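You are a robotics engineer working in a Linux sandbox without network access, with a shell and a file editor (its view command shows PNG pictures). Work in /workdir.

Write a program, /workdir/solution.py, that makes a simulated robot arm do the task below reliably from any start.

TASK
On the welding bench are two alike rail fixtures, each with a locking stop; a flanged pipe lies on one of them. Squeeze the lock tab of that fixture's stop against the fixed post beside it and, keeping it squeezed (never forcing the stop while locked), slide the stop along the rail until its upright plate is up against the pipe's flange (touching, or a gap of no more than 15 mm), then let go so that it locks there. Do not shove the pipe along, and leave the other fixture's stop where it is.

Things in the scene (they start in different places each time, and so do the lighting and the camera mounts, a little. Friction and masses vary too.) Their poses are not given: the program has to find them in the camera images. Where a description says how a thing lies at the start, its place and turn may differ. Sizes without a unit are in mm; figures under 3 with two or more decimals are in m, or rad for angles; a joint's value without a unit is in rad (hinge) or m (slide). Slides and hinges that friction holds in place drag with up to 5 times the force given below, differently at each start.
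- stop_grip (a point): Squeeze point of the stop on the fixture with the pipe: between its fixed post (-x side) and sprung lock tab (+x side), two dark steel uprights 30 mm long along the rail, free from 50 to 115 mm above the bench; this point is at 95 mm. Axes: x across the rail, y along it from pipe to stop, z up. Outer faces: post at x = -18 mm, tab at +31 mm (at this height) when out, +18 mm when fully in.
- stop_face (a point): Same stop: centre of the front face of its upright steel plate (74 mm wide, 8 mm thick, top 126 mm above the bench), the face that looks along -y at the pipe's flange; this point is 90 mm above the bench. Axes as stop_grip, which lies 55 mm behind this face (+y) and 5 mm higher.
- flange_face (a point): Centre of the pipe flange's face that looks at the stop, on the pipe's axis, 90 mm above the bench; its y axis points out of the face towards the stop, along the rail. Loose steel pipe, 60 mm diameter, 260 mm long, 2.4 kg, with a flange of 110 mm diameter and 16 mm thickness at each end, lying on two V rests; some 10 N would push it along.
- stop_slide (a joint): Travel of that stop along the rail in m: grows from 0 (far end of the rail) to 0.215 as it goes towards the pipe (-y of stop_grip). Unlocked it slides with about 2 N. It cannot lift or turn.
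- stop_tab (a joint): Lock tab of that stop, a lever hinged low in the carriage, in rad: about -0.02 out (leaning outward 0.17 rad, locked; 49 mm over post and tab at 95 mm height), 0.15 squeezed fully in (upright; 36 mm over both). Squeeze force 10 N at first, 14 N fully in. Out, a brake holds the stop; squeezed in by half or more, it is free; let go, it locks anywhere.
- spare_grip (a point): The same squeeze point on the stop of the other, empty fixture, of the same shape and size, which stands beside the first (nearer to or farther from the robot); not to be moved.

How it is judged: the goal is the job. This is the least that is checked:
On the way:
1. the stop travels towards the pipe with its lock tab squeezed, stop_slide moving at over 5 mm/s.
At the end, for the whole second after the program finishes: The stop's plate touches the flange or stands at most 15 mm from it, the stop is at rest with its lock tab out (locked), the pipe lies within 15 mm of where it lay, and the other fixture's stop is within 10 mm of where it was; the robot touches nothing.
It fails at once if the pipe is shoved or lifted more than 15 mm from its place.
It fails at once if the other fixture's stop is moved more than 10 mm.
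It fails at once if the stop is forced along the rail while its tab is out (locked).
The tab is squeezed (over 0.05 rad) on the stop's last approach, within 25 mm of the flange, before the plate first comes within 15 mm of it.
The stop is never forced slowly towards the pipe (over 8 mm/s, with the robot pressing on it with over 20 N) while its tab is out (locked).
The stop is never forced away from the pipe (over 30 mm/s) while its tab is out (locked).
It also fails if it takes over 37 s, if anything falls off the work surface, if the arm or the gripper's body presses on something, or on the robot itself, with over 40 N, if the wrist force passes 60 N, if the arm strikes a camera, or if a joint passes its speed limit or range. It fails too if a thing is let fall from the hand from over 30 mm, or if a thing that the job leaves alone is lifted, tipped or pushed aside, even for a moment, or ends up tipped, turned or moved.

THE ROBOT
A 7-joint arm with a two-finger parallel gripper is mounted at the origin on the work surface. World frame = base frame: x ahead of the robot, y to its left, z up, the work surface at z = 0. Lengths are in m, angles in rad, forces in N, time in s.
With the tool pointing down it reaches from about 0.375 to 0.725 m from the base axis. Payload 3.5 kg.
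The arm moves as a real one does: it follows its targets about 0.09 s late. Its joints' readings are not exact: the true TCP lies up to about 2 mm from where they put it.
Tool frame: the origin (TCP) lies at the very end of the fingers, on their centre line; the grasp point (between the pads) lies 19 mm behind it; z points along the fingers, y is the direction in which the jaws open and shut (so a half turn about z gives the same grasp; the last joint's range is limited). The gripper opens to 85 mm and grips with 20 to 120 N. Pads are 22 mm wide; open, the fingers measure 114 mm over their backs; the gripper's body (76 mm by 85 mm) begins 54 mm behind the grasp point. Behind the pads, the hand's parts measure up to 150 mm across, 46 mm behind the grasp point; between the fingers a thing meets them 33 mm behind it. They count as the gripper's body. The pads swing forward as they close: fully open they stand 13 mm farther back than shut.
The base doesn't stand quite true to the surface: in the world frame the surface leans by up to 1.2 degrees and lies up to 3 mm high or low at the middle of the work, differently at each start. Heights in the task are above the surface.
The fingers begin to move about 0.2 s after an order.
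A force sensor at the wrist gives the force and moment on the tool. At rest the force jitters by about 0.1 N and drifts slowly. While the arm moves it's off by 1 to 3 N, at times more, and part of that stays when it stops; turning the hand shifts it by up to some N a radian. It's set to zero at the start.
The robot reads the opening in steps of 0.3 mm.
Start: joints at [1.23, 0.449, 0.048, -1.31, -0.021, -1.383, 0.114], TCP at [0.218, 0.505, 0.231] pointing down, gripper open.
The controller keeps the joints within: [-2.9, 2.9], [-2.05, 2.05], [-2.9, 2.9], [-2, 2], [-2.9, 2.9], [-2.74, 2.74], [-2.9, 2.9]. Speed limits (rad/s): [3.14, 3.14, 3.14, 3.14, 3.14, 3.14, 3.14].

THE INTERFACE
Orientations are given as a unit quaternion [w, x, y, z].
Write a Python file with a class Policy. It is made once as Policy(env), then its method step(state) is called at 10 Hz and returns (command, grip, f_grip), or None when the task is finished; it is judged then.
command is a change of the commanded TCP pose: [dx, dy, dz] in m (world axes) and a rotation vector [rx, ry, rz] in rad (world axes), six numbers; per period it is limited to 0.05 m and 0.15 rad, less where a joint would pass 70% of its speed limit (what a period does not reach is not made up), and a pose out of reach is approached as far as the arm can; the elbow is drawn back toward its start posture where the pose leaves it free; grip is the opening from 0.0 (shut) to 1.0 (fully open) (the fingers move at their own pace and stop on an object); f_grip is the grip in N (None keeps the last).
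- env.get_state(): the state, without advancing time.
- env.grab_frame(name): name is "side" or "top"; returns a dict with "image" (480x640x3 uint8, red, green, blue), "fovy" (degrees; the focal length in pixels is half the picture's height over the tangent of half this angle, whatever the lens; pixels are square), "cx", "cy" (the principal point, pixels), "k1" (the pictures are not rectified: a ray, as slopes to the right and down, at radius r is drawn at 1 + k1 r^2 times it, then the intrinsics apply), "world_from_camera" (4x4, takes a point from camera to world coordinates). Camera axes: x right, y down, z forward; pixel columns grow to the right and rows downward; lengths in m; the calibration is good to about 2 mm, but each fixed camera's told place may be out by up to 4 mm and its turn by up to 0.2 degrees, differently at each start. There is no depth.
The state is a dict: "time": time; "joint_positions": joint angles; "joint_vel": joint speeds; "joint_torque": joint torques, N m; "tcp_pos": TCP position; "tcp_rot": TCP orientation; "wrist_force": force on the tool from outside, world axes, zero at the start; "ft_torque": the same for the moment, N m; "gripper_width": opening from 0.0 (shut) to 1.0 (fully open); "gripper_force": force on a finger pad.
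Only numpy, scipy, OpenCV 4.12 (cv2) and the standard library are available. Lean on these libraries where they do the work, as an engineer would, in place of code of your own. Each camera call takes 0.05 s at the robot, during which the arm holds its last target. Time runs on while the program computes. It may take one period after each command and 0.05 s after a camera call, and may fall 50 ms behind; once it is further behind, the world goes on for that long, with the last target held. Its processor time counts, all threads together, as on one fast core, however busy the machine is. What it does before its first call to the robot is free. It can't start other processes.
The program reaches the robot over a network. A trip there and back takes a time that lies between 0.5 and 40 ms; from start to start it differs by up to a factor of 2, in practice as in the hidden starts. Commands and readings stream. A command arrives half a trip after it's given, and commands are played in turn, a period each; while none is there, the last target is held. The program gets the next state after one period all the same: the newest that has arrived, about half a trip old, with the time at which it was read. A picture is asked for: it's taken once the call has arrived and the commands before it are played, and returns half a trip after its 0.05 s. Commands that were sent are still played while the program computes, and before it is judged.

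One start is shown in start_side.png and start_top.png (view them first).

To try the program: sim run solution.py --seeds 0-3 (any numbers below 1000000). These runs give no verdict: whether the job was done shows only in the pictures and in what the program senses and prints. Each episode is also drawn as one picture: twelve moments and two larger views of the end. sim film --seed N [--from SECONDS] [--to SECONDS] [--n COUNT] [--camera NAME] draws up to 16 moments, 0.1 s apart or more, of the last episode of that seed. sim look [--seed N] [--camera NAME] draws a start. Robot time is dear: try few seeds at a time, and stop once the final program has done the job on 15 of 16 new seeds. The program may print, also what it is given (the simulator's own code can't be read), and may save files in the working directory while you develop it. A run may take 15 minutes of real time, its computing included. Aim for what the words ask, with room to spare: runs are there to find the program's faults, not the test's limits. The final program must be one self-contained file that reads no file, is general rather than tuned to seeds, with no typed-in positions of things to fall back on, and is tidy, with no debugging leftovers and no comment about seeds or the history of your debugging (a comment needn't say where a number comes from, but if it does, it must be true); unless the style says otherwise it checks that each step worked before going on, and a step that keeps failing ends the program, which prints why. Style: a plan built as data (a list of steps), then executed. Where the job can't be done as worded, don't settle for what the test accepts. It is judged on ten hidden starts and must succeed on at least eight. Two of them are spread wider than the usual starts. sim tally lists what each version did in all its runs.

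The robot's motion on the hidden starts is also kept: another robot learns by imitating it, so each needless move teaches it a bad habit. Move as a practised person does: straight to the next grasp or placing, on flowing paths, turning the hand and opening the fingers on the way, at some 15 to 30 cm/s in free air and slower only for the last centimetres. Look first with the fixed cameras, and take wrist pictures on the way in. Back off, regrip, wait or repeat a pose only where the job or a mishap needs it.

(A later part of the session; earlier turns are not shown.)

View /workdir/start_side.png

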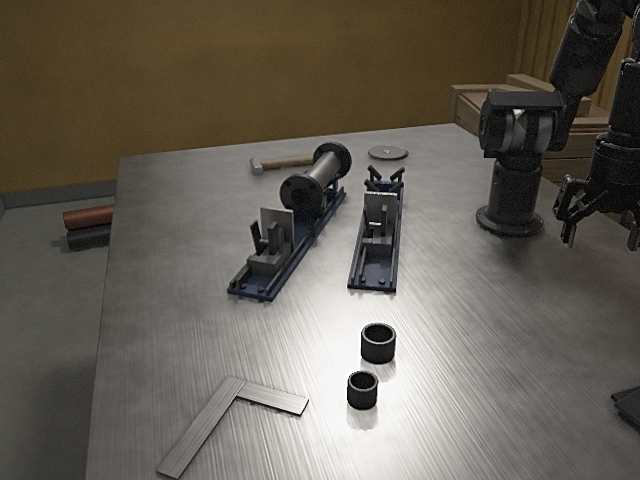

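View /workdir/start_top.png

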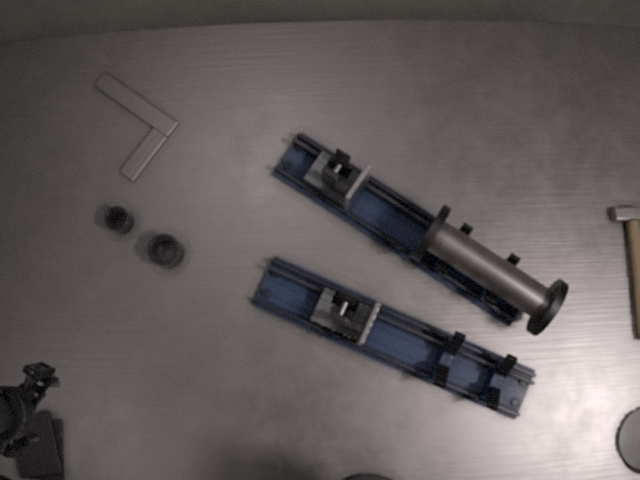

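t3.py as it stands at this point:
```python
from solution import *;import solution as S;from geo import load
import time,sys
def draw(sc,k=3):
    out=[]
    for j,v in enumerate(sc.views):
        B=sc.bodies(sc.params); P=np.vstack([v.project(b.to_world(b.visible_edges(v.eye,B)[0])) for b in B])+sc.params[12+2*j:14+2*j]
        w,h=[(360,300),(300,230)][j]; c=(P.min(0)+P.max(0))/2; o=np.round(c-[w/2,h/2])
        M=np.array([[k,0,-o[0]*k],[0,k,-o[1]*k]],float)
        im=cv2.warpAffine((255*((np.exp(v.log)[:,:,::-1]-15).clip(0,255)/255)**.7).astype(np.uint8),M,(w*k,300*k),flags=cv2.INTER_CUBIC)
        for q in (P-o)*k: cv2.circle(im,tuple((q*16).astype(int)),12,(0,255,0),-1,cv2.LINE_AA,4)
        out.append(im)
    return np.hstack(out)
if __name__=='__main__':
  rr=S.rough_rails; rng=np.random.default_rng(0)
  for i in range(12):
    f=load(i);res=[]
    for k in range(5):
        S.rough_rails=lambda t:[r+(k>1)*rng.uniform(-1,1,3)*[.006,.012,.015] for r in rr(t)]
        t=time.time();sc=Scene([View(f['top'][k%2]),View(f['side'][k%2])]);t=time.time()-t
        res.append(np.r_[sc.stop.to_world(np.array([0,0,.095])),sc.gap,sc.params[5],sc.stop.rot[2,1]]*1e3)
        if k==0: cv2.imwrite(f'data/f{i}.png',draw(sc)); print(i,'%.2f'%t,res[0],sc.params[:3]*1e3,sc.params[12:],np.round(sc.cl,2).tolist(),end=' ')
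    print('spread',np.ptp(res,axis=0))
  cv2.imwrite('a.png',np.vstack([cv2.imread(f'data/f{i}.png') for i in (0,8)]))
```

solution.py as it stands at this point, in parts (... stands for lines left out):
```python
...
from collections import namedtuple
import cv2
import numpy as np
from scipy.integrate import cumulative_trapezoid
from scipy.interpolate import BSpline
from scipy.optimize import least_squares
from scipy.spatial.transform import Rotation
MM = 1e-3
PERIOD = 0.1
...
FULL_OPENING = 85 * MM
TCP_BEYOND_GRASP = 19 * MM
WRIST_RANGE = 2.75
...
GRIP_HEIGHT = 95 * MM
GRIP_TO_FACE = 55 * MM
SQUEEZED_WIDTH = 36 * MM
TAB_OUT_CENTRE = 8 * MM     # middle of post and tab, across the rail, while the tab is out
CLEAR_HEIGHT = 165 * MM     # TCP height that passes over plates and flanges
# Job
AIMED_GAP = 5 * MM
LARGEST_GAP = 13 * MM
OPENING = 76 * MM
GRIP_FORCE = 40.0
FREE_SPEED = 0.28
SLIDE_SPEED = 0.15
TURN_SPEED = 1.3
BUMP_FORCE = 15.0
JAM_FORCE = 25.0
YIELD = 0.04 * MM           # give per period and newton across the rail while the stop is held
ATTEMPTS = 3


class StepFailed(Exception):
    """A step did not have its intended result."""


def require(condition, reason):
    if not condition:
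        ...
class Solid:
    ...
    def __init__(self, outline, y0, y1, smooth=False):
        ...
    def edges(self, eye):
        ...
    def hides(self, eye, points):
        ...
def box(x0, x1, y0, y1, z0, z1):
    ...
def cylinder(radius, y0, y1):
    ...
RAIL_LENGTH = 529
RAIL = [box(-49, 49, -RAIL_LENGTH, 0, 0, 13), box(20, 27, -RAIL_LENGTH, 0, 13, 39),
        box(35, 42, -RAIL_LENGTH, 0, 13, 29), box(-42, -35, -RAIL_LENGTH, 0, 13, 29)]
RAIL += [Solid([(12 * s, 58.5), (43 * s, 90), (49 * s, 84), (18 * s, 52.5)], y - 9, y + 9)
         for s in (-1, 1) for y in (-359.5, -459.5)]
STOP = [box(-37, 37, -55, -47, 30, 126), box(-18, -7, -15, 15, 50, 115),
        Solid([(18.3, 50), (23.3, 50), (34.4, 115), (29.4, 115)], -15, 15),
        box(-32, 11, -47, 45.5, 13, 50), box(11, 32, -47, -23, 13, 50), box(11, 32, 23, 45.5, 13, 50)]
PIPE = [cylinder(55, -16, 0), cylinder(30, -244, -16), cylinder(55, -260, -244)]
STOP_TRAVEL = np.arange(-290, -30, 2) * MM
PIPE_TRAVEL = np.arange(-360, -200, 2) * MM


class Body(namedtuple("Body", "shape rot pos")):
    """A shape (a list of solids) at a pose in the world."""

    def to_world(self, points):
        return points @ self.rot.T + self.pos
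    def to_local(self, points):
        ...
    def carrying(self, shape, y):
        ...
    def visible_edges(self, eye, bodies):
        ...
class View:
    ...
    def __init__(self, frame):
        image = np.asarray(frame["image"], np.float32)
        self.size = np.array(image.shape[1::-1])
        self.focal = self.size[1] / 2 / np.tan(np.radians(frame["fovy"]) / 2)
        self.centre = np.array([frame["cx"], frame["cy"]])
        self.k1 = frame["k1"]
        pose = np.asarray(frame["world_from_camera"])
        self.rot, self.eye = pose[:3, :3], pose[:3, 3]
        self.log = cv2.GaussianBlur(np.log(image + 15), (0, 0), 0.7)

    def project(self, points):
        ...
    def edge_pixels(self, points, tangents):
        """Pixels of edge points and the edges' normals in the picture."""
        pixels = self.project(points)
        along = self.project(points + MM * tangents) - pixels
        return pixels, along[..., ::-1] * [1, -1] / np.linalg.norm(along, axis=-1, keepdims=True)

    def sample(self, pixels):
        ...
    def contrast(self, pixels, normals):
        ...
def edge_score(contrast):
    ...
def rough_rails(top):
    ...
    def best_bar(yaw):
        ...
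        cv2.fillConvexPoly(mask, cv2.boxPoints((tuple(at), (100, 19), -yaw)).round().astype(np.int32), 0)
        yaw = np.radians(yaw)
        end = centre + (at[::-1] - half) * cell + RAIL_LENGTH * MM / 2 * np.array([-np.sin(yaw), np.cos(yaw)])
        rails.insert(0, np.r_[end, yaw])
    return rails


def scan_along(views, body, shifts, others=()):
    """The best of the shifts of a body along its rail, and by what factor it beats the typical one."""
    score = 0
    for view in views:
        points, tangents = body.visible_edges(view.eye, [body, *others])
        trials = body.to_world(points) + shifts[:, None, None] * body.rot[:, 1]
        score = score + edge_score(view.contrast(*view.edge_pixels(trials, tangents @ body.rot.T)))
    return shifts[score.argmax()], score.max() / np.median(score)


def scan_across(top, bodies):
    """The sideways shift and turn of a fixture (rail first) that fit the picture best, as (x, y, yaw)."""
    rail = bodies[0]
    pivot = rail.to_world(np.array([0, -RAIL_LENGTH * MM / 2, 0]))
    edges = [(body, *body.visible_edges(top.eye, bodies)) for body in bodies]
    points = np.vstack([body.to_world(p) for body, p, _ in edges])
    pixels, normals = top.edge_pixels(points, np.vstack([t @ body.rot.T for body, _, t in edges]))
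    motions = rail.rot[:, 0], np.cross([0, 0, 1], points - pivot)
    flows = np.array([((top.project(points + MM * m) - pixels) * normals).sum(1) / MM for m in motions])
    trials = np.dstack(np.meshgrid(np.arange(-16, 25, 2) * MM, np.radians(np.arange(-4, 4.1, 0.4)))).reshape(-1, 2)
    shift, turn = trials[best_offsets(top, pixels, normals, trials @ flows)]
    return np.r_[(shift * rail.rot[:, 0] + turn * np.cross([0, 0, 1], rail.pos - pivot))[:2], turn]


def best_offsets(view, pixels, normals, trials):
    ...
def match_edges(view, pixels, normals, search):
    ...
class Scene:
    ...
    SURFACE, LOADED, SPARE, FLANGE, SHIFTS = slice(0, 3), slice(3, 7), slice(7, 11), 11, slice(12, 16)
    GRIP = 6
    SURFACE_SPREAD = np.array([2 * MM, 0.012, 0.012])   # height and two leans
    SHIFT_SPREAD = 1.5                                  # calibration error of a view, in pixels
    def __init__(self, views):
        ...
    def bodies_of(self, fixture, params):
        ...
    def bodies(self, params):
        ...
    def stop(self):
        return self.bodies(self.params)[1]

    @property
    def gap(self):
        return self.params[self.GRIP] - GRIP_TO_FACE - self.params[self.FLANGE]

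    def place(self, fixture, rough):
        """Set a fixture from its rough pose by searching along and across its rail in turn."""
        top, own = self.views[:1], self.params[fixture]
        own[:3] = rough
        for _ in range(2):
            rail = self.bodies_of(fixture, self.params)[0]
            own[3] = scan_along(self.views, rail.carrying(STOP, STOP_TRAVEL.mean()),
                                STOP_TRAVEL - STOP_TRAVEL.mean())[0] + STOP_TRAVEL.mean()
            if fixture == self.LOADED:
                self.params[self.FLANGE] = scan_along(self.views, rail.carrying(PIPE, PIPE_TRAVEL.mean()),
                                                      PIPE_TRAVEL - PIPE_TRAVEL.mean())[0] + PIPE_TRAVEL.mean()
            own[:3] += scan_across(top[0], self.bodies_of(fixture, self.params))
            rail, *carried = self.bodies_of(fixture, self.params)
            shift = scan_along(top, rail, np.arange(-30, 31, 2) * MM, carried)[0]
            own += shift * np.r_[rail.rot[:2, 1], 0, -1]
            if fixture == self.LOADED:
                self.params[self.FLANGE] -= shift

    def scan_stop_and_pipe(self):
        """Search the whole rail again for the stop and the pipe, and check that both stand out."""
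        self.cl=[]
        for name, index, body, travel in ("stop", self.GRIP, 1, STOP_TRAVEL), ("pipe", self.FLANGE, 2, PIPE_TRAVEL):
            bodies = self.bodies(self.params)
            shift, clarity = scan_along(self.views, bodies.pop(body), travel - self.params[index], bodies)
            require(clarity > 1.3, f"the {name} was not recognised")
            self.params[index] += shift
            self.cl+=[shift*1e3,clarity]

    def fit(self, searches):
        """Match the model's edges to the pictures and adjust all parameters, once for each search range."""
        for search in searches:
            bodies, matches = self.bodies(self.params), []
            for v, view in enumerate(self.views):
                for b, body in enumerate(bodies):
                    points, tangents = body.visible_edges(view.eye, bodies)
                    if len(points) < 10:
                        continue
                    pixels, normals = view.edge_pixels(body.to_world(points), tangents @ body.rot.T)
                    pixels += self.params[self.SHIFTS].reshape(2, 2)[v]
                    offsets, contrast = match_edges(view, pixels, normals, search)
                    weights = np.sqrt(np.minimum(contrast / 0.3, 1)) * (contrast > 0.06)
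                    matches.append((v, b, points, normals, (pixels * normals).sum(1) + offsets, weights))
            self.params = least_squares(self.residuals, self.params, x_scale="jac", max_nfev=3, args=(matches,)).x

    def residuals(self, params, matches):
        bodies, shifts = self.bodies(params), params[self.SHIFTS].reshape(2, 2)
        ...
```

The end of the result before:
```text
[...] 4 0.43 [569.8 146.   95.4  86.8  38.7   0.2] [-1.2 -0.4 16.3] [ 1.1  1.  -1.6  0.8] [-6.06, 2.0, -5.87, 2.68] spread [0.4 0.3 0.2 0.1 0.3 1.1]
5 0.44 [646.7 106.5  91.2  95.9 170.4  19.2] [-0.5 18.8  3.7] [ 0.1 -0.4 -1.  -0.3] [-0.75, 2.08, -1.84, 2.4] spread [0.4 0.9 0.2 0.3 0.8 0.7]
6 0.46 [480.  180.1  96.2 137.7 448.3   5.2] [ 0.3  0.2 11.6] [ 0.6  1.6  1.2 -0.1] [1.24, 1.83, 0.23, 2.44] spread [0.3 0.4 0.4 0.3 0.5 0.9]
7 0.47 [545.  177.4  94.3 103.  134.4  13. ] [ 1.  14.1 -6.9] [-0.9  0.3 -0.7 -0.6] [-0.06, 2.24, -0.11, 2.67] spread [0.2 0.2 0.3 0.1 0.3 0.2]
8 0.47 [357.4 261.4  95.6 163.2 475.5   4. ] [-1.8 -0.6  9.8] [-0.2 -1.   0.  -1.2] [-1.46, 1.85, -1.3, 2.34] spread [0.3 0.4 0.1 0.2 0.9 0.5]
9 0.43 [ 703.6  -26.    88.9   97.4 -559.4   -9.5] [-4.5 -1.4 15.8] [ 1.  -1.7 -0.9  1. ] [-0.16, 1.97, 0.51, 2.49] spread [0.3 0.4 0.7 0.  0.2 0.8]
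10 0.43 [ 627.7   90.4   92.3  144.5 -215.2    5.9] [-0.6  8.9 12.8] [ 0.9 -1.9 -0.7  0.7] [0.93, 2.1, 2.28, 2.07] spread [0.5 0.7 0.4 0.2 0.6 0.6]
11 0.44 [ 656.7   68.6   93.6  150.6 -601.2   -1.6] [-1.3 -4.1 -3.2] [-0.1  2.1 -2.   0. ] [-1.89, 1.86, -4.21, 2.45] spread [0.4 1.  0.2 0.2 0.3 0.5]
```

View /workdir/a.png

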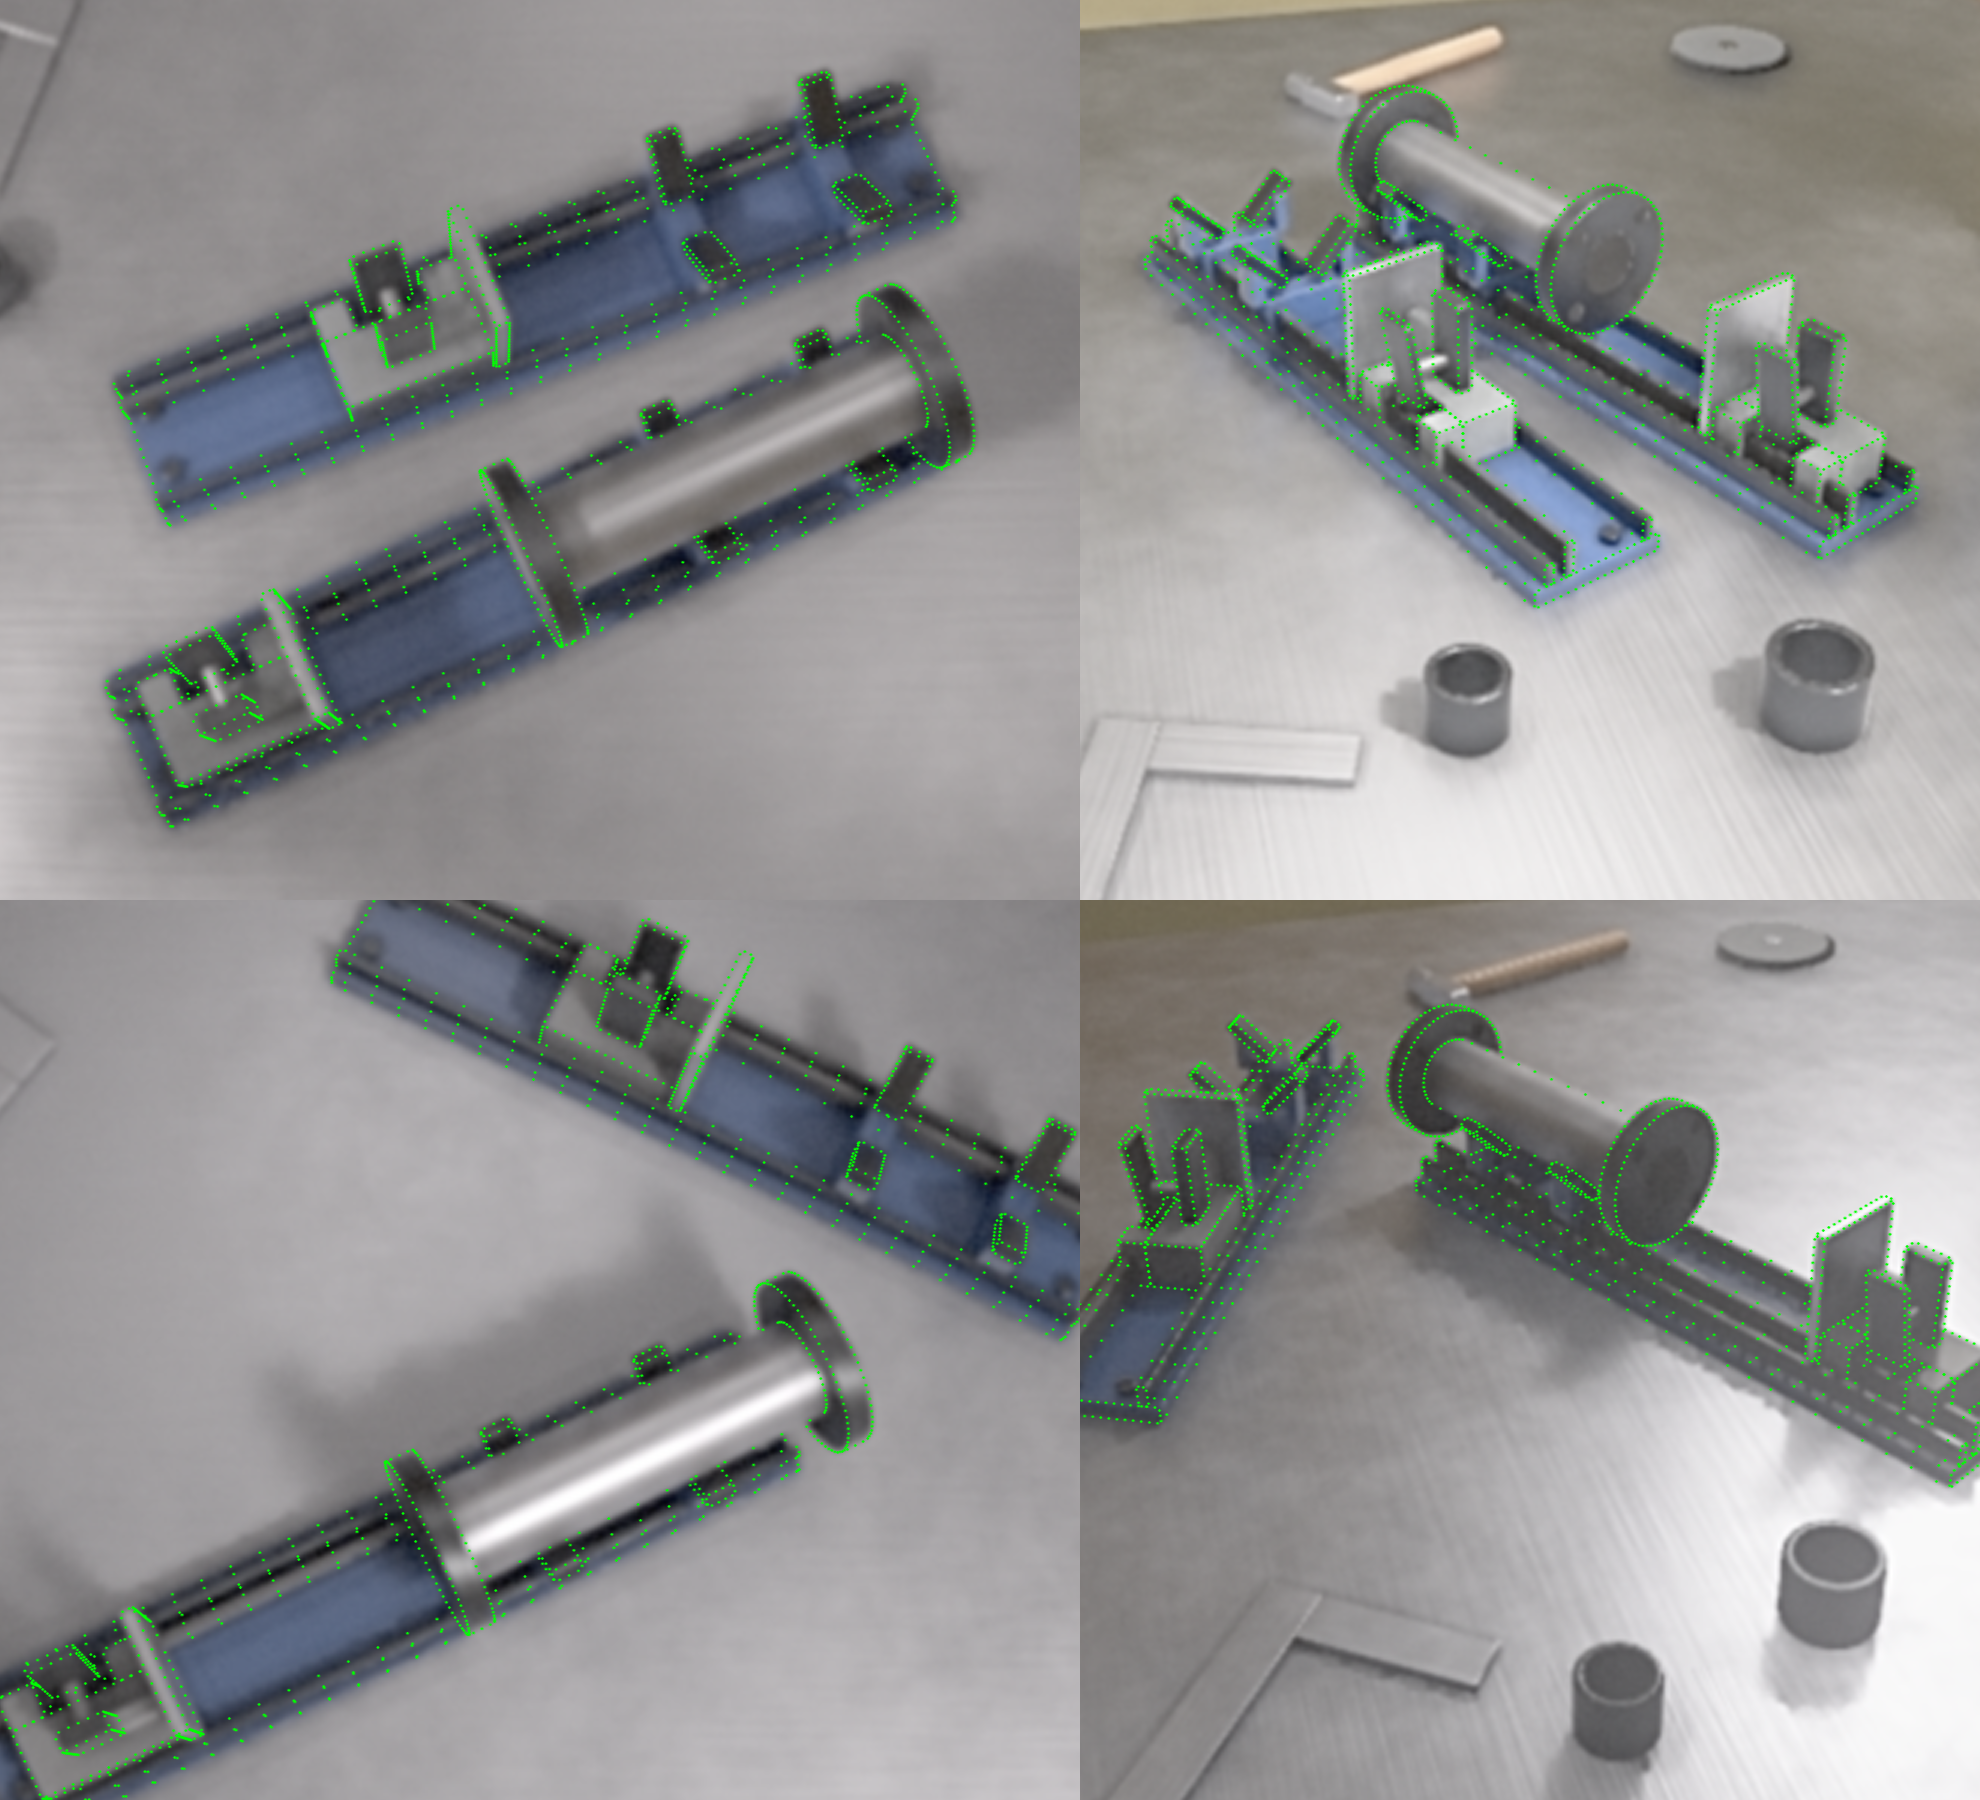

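```bash
cd /workdir; python3 - <<'E'
s=open('solution.py').read()
def rep(a,b):
    global s
    assert s.count(a)==1,a
    s=s.replace(a,b)
rep('''        self.log = cv2.Gauss''','''        self.shift = np.zeros(2)    # calibration error in pixels, found by the fit
        self.log = cv2.Gauss''')
rep('''return pixels, along[..., ::-1]''','''return pixels + self.shift, along[..., ::-1]''')
rep('''                    pixels += self.params[self.SHIFTS].reshape(2, 2)[v]
''','')
rep('''args=(matches,)).x
''','''args=(matches,)).x
            for view, shift in zip(self.views, self.params[self.SHIFTS].reshape(2, 2)):
                view.shift = shift
''')
a=s.index('def scan_along');b=s.index('def scan_across')
s=s[:a]+'''def scan_along(views, rail, shape, places, others=()):
    """The best of the places for a shape along a rail, and by what factor it beats the typical one."""
    body, score = rail.carrying(shape, places.mean()), 0
    for view in views:
        points, tangents = body.visible_edges(view.eye, [body, *others])
        trials = body.to_world(points) + (places - places.mean())[:, None, None] * body.rot[:, 1]
        score = score + edge_score(view.contrast(*view.edge_pixels(trials, tangents @ body.rot.T)))
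    return places[score.argmax()], score.max() / np.median(score)


'''+s[b:]
a=s.index('    def place(');b=s.index('    def fit(')
s=s[:a]+'''    def place(self, fixture, rough):
        """Set a fixture from its rough pose by searching along and across its rail in turn."""
        top, own = self.views[0], self.params[fixture]
        own[:3] = rough
        for _ in range(2):
            rail = self.bodies_of(fixture, self.params)[0]
            own[:2] += rail.rot[:2, 1] * scan_along([top], rail, RAIL, RAIL_SLACK)[0]
            rail = self.bodies_of(fixture, self.params)[0]
            own[3] = scan_along(self.views, rail, STOP, STOP_PLACES)[0]
            if fixture == self.LOADED:
                self.params[self.FLANGE] = scan_along(self.views, rail, PIPE, PIPE_PLACES)[0]
            own[:3] += scan_across(top, self.bodies_of(fixture, self.params))

    def scan_stop_and_pipe(self):
        """Search the whole rail again for the stop and the pipe, and check that both stand out."""
        rail = self.bodies(self.params)[0]
        for name, index, shape, places in (("stop", self.GRIP, STOP, STOP_PLACES),
                                           ("pipe", self.FLANGE, PIPE, PIPE_PLACES)):
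            self.params[index], clarity = scan_along(self.views, rail, shape, places, [rail])
            require(clarity > LEAST_CLARITY, f"the {name} was not recognised")

    def gap_seen(self, side):
        """The gap between plate and flange in a new side view, taken with the stop near the pipe."""
        side.shift = self.views[1].shift
        rail, _, pipe = self.bodies_of(self.LOADED, self.params)
        touching = self.params[self.FLANGE] + GRIP_TO_FACE
        place, _ = scan_along([side], rail, STOP, touching + np.arange(-20, 60) * MM, [rail])
        return place - touching

'''+s[b:]
rep('''STOP_TRAVEL = np.arange(-290, -30, 2) * MM
PIPE_TRAVEL = np.arange(-360, -200, 2) * MM
''','''
# Ranges searched along a rail, and the factor by which a find must beat the typical place
RAIL_SLACK = np.arange(-30, 31, 2) * MM
STOP_PLACES = np.arange(-290, -30, 2) * MM
PIPE_PLACES = np.arange(-360, -200, 2) * MM
LEAST_CLARITY = 1.3
''')
s+='''

# ---------------------------------------------------------------- motion

def ease(share):
    """Minimum-jerk progress from 0 to 1."""
    return share ** 3 * (10 - 15 * share + 6 * share ** 2)


def timed_path(corners, speed, least_time=0.0):
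    """Points, one a period, on a smooth curve from the first corner to the last that rounds the others."""
    degree = min(3, len(corners) - 1)
    knots = np.r_[np.zeros(degree), np.linspace(0, 1, len(corners) - degree + 1), np.ones(degree)]
    curve = BSpline(knots, np.array(corners), degree)(np.linspace(0, 1, 200))
    arc = np.r_[0, np.linalg.norm(np.diff(curve, axis=0), axis=1).cumsum()]
    duration = max(arc[-1] / speed + (SPEED_UP + SLOW_DOWN) / 2, SPEED_UP + SLOW_DOWN, least_time)
    time = np.linspace(0, duration, int(np.ceil(duration / PERIOD)) + 1)
    pace = ease(np.minimum(time / SPEED_UP, 1)) * ease(np.minimum((duration - time) / SLOW_DOWN, 1))
    covered = cumulative_trapezoid(pace)
    return np.array([np.interp(covered / covered[-1] * arc[-1], arc, axis) for axis in curve.T]).T


class Policy:
    """Runs PLAN. Every step is a generator that yields one command a period."""

    def __init__(self, env):
        self.env = env
        self.state = None
        self.scene = None
        self.pos = self.rot = None      # commanded TCP pose
        self.home = None                # starting pose, from which the arm hides nothing
        self.opening = FULL_OPENING
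        self.rest_force = np.zeros(3)
        self.commands = self.run()

    def step(self, state):
        self.state = state
        return next(self.commands, None)

    def run(self):
        self.home = self.pos, self.rot = self.tcp, Rotation.from_quat(np.roll(self.state["tcp_rot"], -1))
        for attempt in range(1, ATTEMPTS + 1):
            if (yield from self.execute(PLAN)):
                print("Done: the stop is locked at the flange.")
                return
            last = attempt == ATTEMPTS or self.state["time"] > LATEST_RETRY
            if not (yield from self.execute(GET_CLEAR if last else START_OVER)) or last:
                break
        print("Giving up: the job is not done.")

    def execute(self, steps):
        for step in steps:
            try:
                yield from step.action(self) or ()
            except StepFailed as failure:
                print(f"Step '{step.name}' failed: {failure}.")
                return False
        return True

    # ---- senses and commands

    @property
    def tcp(self):
        return np.array(self.state["tcp_pos"])

    @property
    def width(self):
        return self.state["gripper_width"] * FULL_OPENING

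    @property
    def force(self):
        """Force on the hand in the stop's axes, since the last taring."""
        return (self.state["wrist_force"] - self.rest_force) @ self.scene.stop.rot

    def tare(self):
        self.rest_force = np.array(self.state["wrist_force"])

    def command(self, pos, rot=None):
        rot = self.rot if rot is None else rot
        change = np.r_[pos - self.pos, (rot * self.rot.inv()).as_rotvec()]
        self.pos, self.rot = pos, rot
        return change, self.opening / FULL_OPENING, GRIP_FORCE

    def give(self):
        """A small move that relieves the sideways and vertical load on the held stop."""
        return self.scene.stop.rot @ np.clip(YIELD * self.force * [1, 0, 1], -MM, MM)

    def travel(self, corners, rot):
        """Move through free air; the hand has turned to rot by the time two thirds of the move are over."""
        start, turn = self.rot, (rot * self.rot.inv()).as_rotvec()
        path = timed_path([self.pos, *corners], FREE_SPEED, np.linalg.norm(turn) / TURN_SPEED * 1.5)
        for i, pos in enumerate(path, 1):
            share = (1 - np.cos(np.pi * min(1.5 * i / len(path), 1))) / 2
            yield self.command(pos, Rotation.from_rotvec(share * turn) * start)

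    def above(self, pos, height):
        """The point over pos at a height above the bench."""
        stop = self.scene.stop
        return stop.to_world(np.r_[stop.to_local(pos)[:2], height])

    def hand_rotation(self):
        """Fingers down and jaws across the rail, by the smaller turn that the last joint allows."""
        options = [Rotation.from_matrix(self.scene.stop.rot @ [[0, s, 0], [s, 0, 0], [0, 0, -1]]) for s in (1, -1)]
        return min(options, key=lambda rot: (rot * self.rot.inv()).magnitude())

    # ---- steps

    def look(self):
        self.scene = Scene([View(self.env.grab_frame(name)) for name in ("top", "side")])
        require(self.scene.gap > -5 * MM, "the stop and the pipe were seen overlapping")
        print(f"The plate stands {self.scene.gap / MM:.0f} mm from the flange.")

    def reach(self):
        goal = self.scene.stop.to_world(np.array([TAB_OUT_CENTRE, 0, GRIP_HEIGHT - TCP_BEYOND_GRASP]))
        over = self.above(goal, CLEAR_HEIGHT + 35 * MM)
        lead_in = over + (self.pos - over) * 80 * MM / np.linalg.norm(self.pos - over)
        self.opening = OPENING
        self.tare()
        for command in self.travel([lead_in, over, self.above(goal, CLEAR_HEIGHT), goal], self.hand_rotation()):
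            yield command
            require(np.linalg.norm(self.force) < BUMP_FORCE, "the hand bumped into something")
        yield self.command(goal)
        require(np.linalg.norm(self.tcp - goal) < 6 * MM, "the hand did not arrive at the stop")

    def squeeze(self):
        """Close the jaws while moving to the middle of the squeezed pair, then centre on it by feel."""
        start, across = self.pos, self.scene.stop.rot[:, 0]
        self.opening = 0.0
        for share in (0.15, 0.5, 0.85, 1.0):
            yield self.command(start - share * TAB_OUT_CENTRE * across)
            if share == 0.15:
                self.tare()
        for _ in range(20):
            before = self.width
            yield self.command(self.pos + self.give())
            if self.tab_is_in() and abs(self.width - before) < 0.5 * MM and abs(self.force[0]) < 10:
                return
        raise StepFailed(f"the jaws stopped at {self.width / MM:.0f} mm, not on a squeezed tab")

    def tab_is_in(self):
        return abs(self.width - SQUEEZED_WIDTH) < 3.5 * MM and self.state["gripper_force"] > 15

    def slide(self):
        along, start = -self.scene.stop.rot[:, 1], self.tcp
        distance = max(self.scene.gap - AIMED_GAP, 0)
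        path = timed_path([[0.0], [distance]], SLIDE_SPEED)[:, 0]
        for advance in np.diff(np.r_[0, path, distance]):
            yield self.command(self.pos + advance * along + self.give())
            require(self.tab_is_in(), "the tab slipped out of the jaws")
            require(self.force[1] < JAM_FORCE, "the stop would not slide on")
        require(abs((self.tcp - start) @ along - distance) < 4 * MM, "the hand did not cover the distance")

    def release(self):
        """Open the jaws and follow the tab outwards, so that both fingers come clear."""
        start, across = self.pos, self.scene.stop.rot[:, 0]
        self.opening = OPENING
        for period in range(15):
            share = np.clip((self.width - SQUEEZED_WIDTH) / (0.8 * (OPENING - SQUEEZED_WIDTH)), 0, 1)
            yield self.command(start + share * TAB_OUT_CENTRE * across)
            if share == 1:
                return
        raise StepFailed("the jaws did not open")

    def withdraw(self):
        yield from self.travel([self.above(self.pos, CLEAR_HEIGHT + 20 * MM)], self.rot)
        require(self.scene.stop.to_local(self.tcp)[2] > CLEAR_HEIGHT, "the hand did not come clear of the stop")

    def confirm(self):
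        gap = self.scene.gap_seen(View(self.env.grab_frame("side")))
        print(f"The plate is now seen {gap / MM:.0f} mm from the flange.")
        require(gap < LARGEST_GAP, "the plate is not up against the flange")

    def let_go(self):
        if self.opening < OPENING:
            yield from self.release()

    def rise(self):
        if self.scene and self.scene.stop.to_local(self.pos)[2] < CLEAR_HEIGHT:
            yield from self.withdraw()

    def clear_view(self):
        pos, rot = self.home
        if np.linalg.norm(self.pos - pos) > MM:
            yield from self.travel([pos], rot)


Step = namedtuple("Step", "name action")

PLAN = [
    Step("find the stop and the pipe", Policy.look),
    Step("reach around post and tab", Policy.reach),
    Step("squeeze the tab", Policy.squeeze),
    Step("slide up to the flange", Policy.slide),
    Step("let the stop lock", Policy.release),
    Step("withdraw", Policy.withdraw),
    Step("check the gap", Policy.confirm),
]
GET_CLEAR = [Step("let go", Policy.let_go), Step("rise clear", Policy.rise)]
START_OVER = GET_CLEAR + [Step("move out of the cameras' view", Policy.clear_view)]
'''
rep("ATTEMPTS = 3\n","ATTEMPTS = 3\nLATEST_RETRY = 21.0\n")
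rep("TURN_SPEED = 1.3\n","TURN_SPEED = 1.0\nSPEED_UP, SLOW_DOWN = 0.5, 0.8\n")
open('solution.py','w').write(s)
E
cat > tail.py <<'E'

import pickle as _pk, time as _tm
_P=Policy
class _Env:
    def __init__(s,e): s.e=e; s.fr=[]
    def grab_frame(s,n):
        f=s.e.grab_frame(n); s.fr.append((n,f)); return f
class Policy(_P):
    def __init__(s,env):
        super().__init__(_Env(env)); s.L=[]; s.name=''
    def execute(s,steps):
        for st in steps:
            s.name=st.action.__name__
            if not (yield from super().execute([st])): return False
        return True
    def step(s,st):
        r=super().step(st)
        if s.scene: s.L.append((s.name,st,s.pos.copy(),s.rot.as_quat(),s.force,s.scene.stop.pos,s.scene.stop.rot))
        if r is None:
            n='data/r_%d.pkl'%_tm.time_ns(); _pk.dump((s.L,s.env.fr),open(n,'wb')); print(n)
        return r
E
cat > show.py <<'E'
import pickle,sys,re,os,numpy as np
from scipy.spatial.transform import Rotation as R
np.set_printoptions(precision=1,suppress=True,linewidth=200,floatmode='fixed')
for s,f in re.findall(r'seed (\d+):.*?(data/r_\d+.pkl)',open('run.log').read(),re.S):
    if os.path.exists(f): os.rename(f,f'data/run{s}.pkl')
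for s in sys.argv[1:]:
    L,_=pickle.load(open(f'data/run{s}.pkl','rb')); print('seed',s)
    for n,st,p,q,F,o,r in L:
        e=(R.from_quat(np.roll(st['tcp_rot'],-1))*R.from_quat(q).inv()).magnitude()
        print('%.2f %-8s'%(st['time'],n),(p-o)@r*1e3,(st['tcp_pos']-o)@r*1e3,'F',F,'w %.1f g %.0f rot %.1f q7 %.2f v %.1f'%(st['gripper_width']*85,st['gripper_force'],np.degrees(e),st['joint_positions'][6],abs(st['joint_vel']).max()))
E
sed -i 's/,np.round(sc.cl,2).tolist()//' t3.py; OMP_NUM_THREADS=1 python3 t3.py
cat solution.py tail.py > dev.py; sim run dev.py --seeds 2 | tee run.log; python3 show.py 2
```

```text
0 0.51 [378.7 231.2  97.1 132.1 428.8  13.5] [ 2.3 11.4  7.4] [-1.2 -2.8  0.  -0.1] spread [0.4 0.2 0.2 0.2 0.5 0.6]
1 0.48 [614.1  34.4  91.4  97.2  52.6   2.1] [-2.2  1.3 15.4] [-2.   0.9 -0.7 -0.7] spread [0.4 0.3 0.1 0.1 0.5 0.7]
2 0.46 [442.4 132.4  92.3 118.4 -18.9  15. ] [-0.5 14.9 -4.9] [ 0.7 -0.2 -0.4  1. ] spread [0.3 0.3 0.2 0.3 0.5 0.7]
3 0.48 [632.2  95.6  93.9 133.4 141.    1.6] [ -2.3   4.  -16.9] [ 0.7 -0.5  0.5 -0.8] spread [0.2 0.7 0.3 0.4 0.8 1.7]
4 0.47 [569.6 145.7  95.4  86.8  38.7   0.1] [-1.2 -0.5 16.1] [ 1.   0.9 -1.6  0.9] spread [0.5 0.7 0.3 0.2 0.5 1.5]
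5 0.48 [646.7 106.2  91.2  95.7 170.4  19.1] [-0.5 18.7  3.5] [-0.  -0.4 -1.  -0.2] spread [0.2 0.8 0.3 0.3 0.6 1.3]
6 0.49 [480.1 180.2  96.2 137.8 448.2   5.5] [ 0.3  0.5 11.9] [ 0.7  1.6  1.3 -0.2] spread [0.1 0.5 0.2 0.2 0.5 0.9]
7 0.48 [545.  177.3  94.3 103.  134.3  13.1] [ 1.  14.2 -7. ] [-0.9  0.2 -0.7 -0.7] spread [0.3 0.4 0.2 0.1 0.3 0.2]
8 0.51 [357.3 261.1  95.5 163.1 475.8   3.8] [-1.8 -0.7  9.7] [-0.3 -1.  -0.  -1.2] spread [0.2 0.5 0.2 0.2 0.9 0.6]
9 0.48 [ 703.6  -26.    88.9   97.4 -559.4   -9.5] [-4.5 -1.4 15.8] [ 1.  -1.7 -0.9  1. ] spread [0.3 0.3 0.7 0.  0.5 0.5]
10 0.46 [ 627.5   90.2   92.4  144.6 -215.3    5.8] [-0.6  8.7 12.6] [ 0.8 -2.1 -0.7  0.7] spread [0.3 0.7 0.3 0.1 0.6 0.4]
11 0.51 [ 656.9   68.5   93.5  150.6 -601.2   -1.4] [-1.5 -3.7 -3. ] [-0.2  2.2 -1.9 -0.1] spread [0.4 0.8 0.3 0.1 0.4 0.5]
seed 2: ran (9.12 s, 0.46 s of it while the program computed)
  peaks (forces smoothed over 0.04 s; joint_speed as a share of its limit): {'wrist_N': 48.56, 'joint_speed': 0.3}
  printed:
    The plate stands 118 mm from the flange.
    The plate is now seen 7 mm from the flange.
    Done: the stop is locked at the flange.
    data/r_1799226019927356632.pkl
seed 2 drawn, picture: /workdir/pics/film_13_2.png
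1 run
seed 2
0.00 reach    [-230.9  370.2  229.5] [-231.3  370.8  229.5] F [0.0 0.0 0.0] w 85.1 g 0 rot 0.2 q7 0.11 v 0.0
0.71 reach    [-228.4  366.3  229.2] [-231.3  370.8  229.6] F [ 0.1  0.1 -0.2] w 85.1 g 0 rot 0.7 q7 0.11 v 0.0
0.81 reach    [-221.5  355.7  228.3] [-231.2  370.7  230.3] F [0.2 0.8 0.8] w 85.1 g 0 rot 1.2 q7 0.11 v 0.1
0.91 reach    [-210.1  338.0  226.9] [-230.6  367.8  230.2] F [-1.1  1.1 -0.2] w 77.4 g 0 rot 1.5 q7 0.09 v 0.3
1.01 reach    [-196.1  316.3  225.2] [-223.2  357.2  229.1] F [-0.6  1.0  0.4] w 75.9 g 0 rot 2.2 q7 0.06 v 0.4
1.11 reach    [-181.5  293.7  223.4] [-212.1  340.6  227.9] F [-0.2  0.6  0.6] w 75.9 g 0 rot 2.7 q7 0.01 v 0.6
1.21 reach    [-166.9  271.1  221.6] [-198.2  319.7  226.4] F [-1.2 -0.4  0.1] w 75.9 g 0 rot 3.1 q7 -0.06 v 0.7
1.31 reach    [-152.3  248.5  219.8] [-183.4  297.2  224.8] F [ 0.1 -0.8 -0.3] w 75.9 g 0 rot 3.4 q7 -0.13 v 0.8
1.41 reach    [-137.7  225.8  217.9] [-168.7  274.7  223.0] F [ 0.2 -1.0 -0.8] w 75.9 g 0 rot 3.7 q7 -0.21 v 0.8
1.51 reach    [-123.1  203.2  216.1] [-154.0  252.0  221.2] F [ 0.1  0.0 -0.6] w 75.9 g 0 rot 3.8 q7 -0.30 v 0.9
1.61 reach    [-108.5  180.6  214.2] [-139.3  229.4  219.4] F [0.3 0.1 0.2] w 75.9 g 0 rot 3.7 q7 -0.39 v 0.9
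1.71 reach    [-93.9 158.0 212.3] [-124.7  206.8  217.6] F [ 0.4 -0.2 -0.7] w 75.9 g 0 rot 3.6 q7 -0.48 v 0.9
1.81 reach    [-79.3 135.3 210.4] [-110.0  184.2  215.7] F [ 0.5  0.3 -0.7] w 75.9 g 0 rot 3.3 q7 -0.57 v 0.9
1.91 reach    [-64.7 112.7 208.3] [-95.4 161.6 213.8] F [-0.8 -0.2  0.9] w 75.9 g 0 rot 2.9 q7 -0.66 v 0.9
2.01 reach    [-50.2  90.1 206.2] [-80.7 139.0 211.9] F [-1.3  0.6 -0.6] w 75.9 g 0 rot 2.4 q7 -0.75 v 0.9
2.11 reach    [-35.6  67.5 203.7] [-66.1 116.4 210.3] F [ 0.5 -0.4 -1.1] w 75.9 g 0 rot 1.8 q7 -0.84 v 0.9
2.21 reach    [-21.0  45.0 200.7] [-51.3  94.0 209.2] F [0.1 1.1 0.1] w 75.9 g 0 rot 1.2 q7 -0.92 v 0.8
2.31 reach    [ -6.7  22.8 195.5] [-37.8  70.6 205.9] F [ 0.5  0.1 -0.0] w 75.9 g 0 rot 0.5 q7 -1.00 v 0.8
2.41 reach    [  4.4   5.6 179.3] [-24.1  47.7 202.5] F [-0.8  0.6  0.3] w 75.9 g 0 rot 0.1 q7 -1.08 v 0.7
2.51 reach    [  7.3   1.1 153.3] [ -9.6  25.9 196.8] F [ 0.5 -0.1  1.7] w 75.9 g 0 rot 0.2 q7 -1.14 v 0.6
2.61 reach    [  7.9   0.2 128.6] [  4.4   6.7 183.3] F [ 1.5 -0.5  1.1] w 75.9 g 0 rot 0.5 q7 -1.19 v 0.6
2.71 reach    [  8.0   0.0 107.6] [  8.6   0.0 159.6] F [-0.6  2.6 -0.8] w 75.9 g 0 rot 0.4 q7 -1.22 v 0.6
2.81 reach    [ 8.0  0.0 92.1] [  9.3  -0.2 135.1] F [-0.6 -0.2 -1.1] w 75.9 g 0 rot 0.4 q7 -1.23 v 0.6
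2.91 reach    [ 8.0  0.0 82.4] [  9.2  -0.2 113.8] F [-0.5  0.5 -1.1] w 75.9 g 0 rot 0.3 q7 -1.23 v 0.5
3.01 reach    [ 8.0  0.0 77.7] [ 9.0 -0.3 97.5] F [-0.2 -0.2 -0.7] w 75.9 g 0 rot 0.3 q7 -1.23 v 0.3
3.11 reach    [ 8.0  0.0 76.2] [ 9.0 -0.3 86.7] F [ 0.1  0.2 -0.4] w 75.9 g 0 rot 0.3 q7 -1.24 v 0.2
3.21 reach    [ 8.0  0.0 76.0] [ 8.8 -0.2 80.5] F [-0.0 -0.3 -0.5] w 75.9 g 0 rot 0.2 q7 -1.24 v 0.1
3.31 reach    [ 8.0  0.0 76.0] [ 8.7 -0.2 77.8] F [ 0.3 -0.3 -0.1] w 75.9 g 0 rot 0.2 q7 -1.24 v 0.0
3.41 squeeze  [ 6.8  0.0 76.0] [ 8.5 -0.1 76.9] F [0.2 0.3 0.1] w 75.9 g 0 rot 0.1 q7 -1.24 v 0.0
3.51 squeeze  [ 4.0  0.0 76.0] [ 8.3 -0.1 76.5] F [0.0 0.0 0.0] w 75.9 g 0 rot 0.1 q7 -1.23 v 0.0
3.61 squeeze  [ 1.2  0.0 76.0] [ 6.9 -0.4 75.4] F [-0.5 -0.1 -0.2] w 75.9 g 0 rot 0.0 q7 -1.23 v 0.1
3.71 squeeze  [ 0.0 -0.0 76.0] [ 4.5 -1.2 74.9] F [-0.5 -0.0 -0.4] w 67.9 g 0 rot 0.1 q7 -1.23 v 0.1
3.81 squeeze  [-0.0 -0.0 76.0] [ 1.9 -0.8 75.2] F [-1.2  0.3  1.1] w 53.6 g 1 rot 0.1 q7 -1.23 v 0.1
3.91 squeeze  [-1.0 -0.0 77.0] [-3.5 -1.0 76.9] F [-32.3   3.2  44.6] w 38.7 g 27 rot 0.6 q7 -1.23 v 0.1
4.01 squeeze  [-2.0 -0.0 78.0] [-5.1 -0.9 77.3] F [-22.7   0.9  28.7] w 35.4 g 37 rot 0.7 q7 -1.23 v 0.0
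4.11 squeeze  [-2.6 -0.0 78.6] [-5.1 -0.9 77.5] F [-16.1   0.6  15.1] w 35.4 g 38 rot 0.6 q7 -1.23 v 0.0
4.21 slide    [-3.0 -0.3 78.8] [-5.2 -0.9 77.6] F [-9.3  0.5  3.0] w 35.1 g 39 rot 0.5 q7 -1.22 v 0.0
4.31 slide    [-3.2 -2.6 78.6] [-5.2 -0.9 77.7] F [-4.7  0.6 -3.9] w 35.1 g 40 rot 0.4 q7 -1.22 v 0.0
4.41 slide    [-3.3 -8.9 78.4] [-5.2 -1.0 77.7] F [-3.9  1.1 -5.6] w 35.1 g 40 rot 0.4 q7 -1.22 v 0.0
4.51 slide    [ -3.5 -19.5  78.2] [-5.2 -1.4 77.7] F [-4.7  7.1 -5.8] w 35.1 g 40 rot 0.3 q7 -1.22 v 0.1
4.61 slide    [ -3.7 -32.8  78.0] [-5.2 -6.1 77.7] F [-3.8  6.0 -2.7] w 35.1 g 40 rot 0.3 q7 -1.24 v 0.1
4.71 slide    [ -3.8 -46.9  78.0] [ -5.1 -15.2  77.7] F [-3.7  6.2 -0.4] w 35.1 g 40 rot 0.3 q7 -1.26 v 0.2
4.81 slide    [ -3.9 -60.9  78.0] [ -5.2 -28.2  77.7] F [-3.2  6.8 -1.1] w 35.1 g 40 rot 0.3 q7 -1.29 v 0.3
4.91 slide    [ -4.1 -74.6  77.9] [ -5.1 -42.2  77.7] F [-3.4  5.6 -1.0] w 35.1 g 40 rot 0.3 q7 -1.32 v 0.3
5.01 slide    [ -4.2 -87.3  77.9] [ -5.1 -56.3  77.7] F [-3.1  5.3 -1.0] w 35.1 g 40 rot 0.2 q7 -1.35 v 0.3
5.11 slide    [ -4.3 -97.8  77.9] [ -5.1 -70.1  77.7] F [-2.5  4.9 -0.8] w 35.1 g 40 rot 0.2 q7 -1.38 v 0.3
5.21 slide    [  -4.4 -105.5   77.9] [ -5.1 -82.8  77.7] F [-2.5  4.9 -0.4] w 35.1 g 40 rot 0.2 q7 -1.41 v 0.2
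5.31 slide    [  -4.5 -110.3   77.8] [ -5.1 -93.7  77.7] F [-2.2  5.5 -0.5] w 35.1 g 40 rot 0.2 q7 -1.44 v 0.2
5.41 slide    [  -4.6 -112.6   77.8] [  -5.0 -101.8   77.8] F [-1.9  5.5  0.2] w 35.1 g 40 rot 0.2 q7 -1.46 v 0.1
5.51 slide    [  -4.6 -113.3   77.8] [  -5.1 -107.1   77.7] F [-1.8  4.8  0.2] w 34.8 g 40 rot 0.2 q7 -1.47 v 0.1
5.61 slide    [  -4.7 -113.4   77.8] [  -5.1 -109.8   77.7] F [-0.9  5.0 -0.1] w 34.8 g 40 rot 0.2 q7 -1.48 v 0.0
5.71 slide    [  -4.7 -113.4   77.8] [  -5.1 -110.8   77.7] F [-0.3  5.1  0.0] w 34.8 g 40 rot 0.2 q7 -1.48 v 0.0
5.81 release  [  -4.7 -113.4   77.8] [  -5.1 -110.9   77.8] F [-0.5  5.3 -0.0] w 34.8 g 40 rot 0.2 q7 -1.48 v 0.0
5.91 release  [  -4.7 -113.4   77.8] [  -5.1 -110.9   77.8] F [-0.2  5.5 -0.2] w 34.8 g 40 rot 0.2 q7 -1.48 v 0.0
6.01 release  [  -4.7 -113.4   77.8] [  -5.0 -110.9   77.8] F [-0.4  5.3 -0.0] w 34.8 g 40 rot 0.2 q7 -1.48 v 0.0
6.11 release  [  -2.9 -113.4   77.8] [  -2.1 -111.2   77.8] F [  9.6   1.3 -10.2] w 43.2 g 5 rot 0.6 q7 -1.49 v 0.0
6.21 release  [   0.8 -113.4   77.8] [  -2.3 -111.7   77.7] F [ 1.9  0.5 -3.1] w 58.0 g 1 rot 0.5 q7 -1.49 v 0.0
6.31 release  [   3.3 -113.4   77.8] [  -3.9 -112.9   78.3] F [-2.1  0.7 -1.1] w 72.0 g 0 rot 0.2 q7 -1.49 v 0.1
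6.41 withdraw [   3.3 -113.4   78.3] [   0.0 -113.8   78.8] F [-0.5 -0.3 -0.7] w 75.9 g 0 rot 0.1 q7 -1.49 v 0.1
6.51 withdraw [   3.3 -113.4   81.4] [   3.0 -114.6   78.7] F [-0.5 -0.2 -0.4] w 75.9 g 0 rot 0.2 q7 -1.49 v 0.0
6.61 withdraw [   3.3 -113.4   89.7] [   4.5 -114.3   79.0] F [-0.4 -0.1 -0.7] w 75.9 g 0 rot 0.3 q7 -1.49 v 0.1
6.71 withdraw [   3.3 -113.4  103.1] [   3.5 -114.2   80.6] F [-0.1 -0.0 -1.7] w 75.9 g 0 rot 0.1 q7 -1.49 v 0.2
6.81 withdraw [   3.3 -113.4  119.1] [   3.3 -114.0   88.2] F [ 0.4 -0.1 -0.7] w 75.9 g 0 rot 0.1 q7 -1.48 v 0.3
6.91 withdraw [   3.3 -113.4  135.4] [   3.7 -113.4  101.1] F [-0.7  0.1 -0.3] w 75.9 g 0 rot 0.0 q7 -1.48 v 0.4
7.01 withdraw [   3.3 -113.4  150.9] [   3.9 -113.4  116.7] F [ 0.0  0.0 -0.6] w 75.9 g 0 rot 0.1 q7 -1.47 v 0.4
7.11 withdraw [   3.3 -113.4  164.3] [   4.0 -113.4  132.9] F [0.1 0.2 0.2] w 75.9 g 0 rot 0.1 q7 -1.47 v 0.4
7.21 withdraw [   3.3 -113.4  174.4] [   4.1 -113.4  148.5] F [-0.1  0.1 -0.1] w 75.9 g 0 rot 0.1 q7 -1.46 v 0.4
7.31 withdraw [   3.3 -113.4  180.8] [   4.1 -113.6  162.1] F [-0.3  0.0  0.2] w 75.9 g 0 rot 0.1 q7 -1.46 v 0.3
7.41 withdraw [   3.3 -113.4  183.9] [   3.9 -113.9  172.7] F [-0.6 -0.3 -0.0] w 75.9 g 0 rot 0.1 q7 -1.46 v 0.2
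7.51 withdraw [   3.3 -113.4  184.9] [   3.8 -113.6  179.7] F [-0.0 -0.1 -0.5] w 75.9 g 0 rot 0.1 q7 -1.45 v 0.1
7.61 withdraw [   3.3 -113.4  185.0] [   3.7 -113.6  183.3] F [-0.0  0.1  0.3] w 75.9 g 0 rot 0.1 q7 -1.45 v 0.1
7.71 confirm  [   3.3 -113.4  185.0] [   3.6 -113.6  184.6] F [-0.6  0.0 -0.6] w 75.9 g 0 rot 0.1 q7 -1.45 v 0.0
```

View /workdir/pics/film_13_2.png

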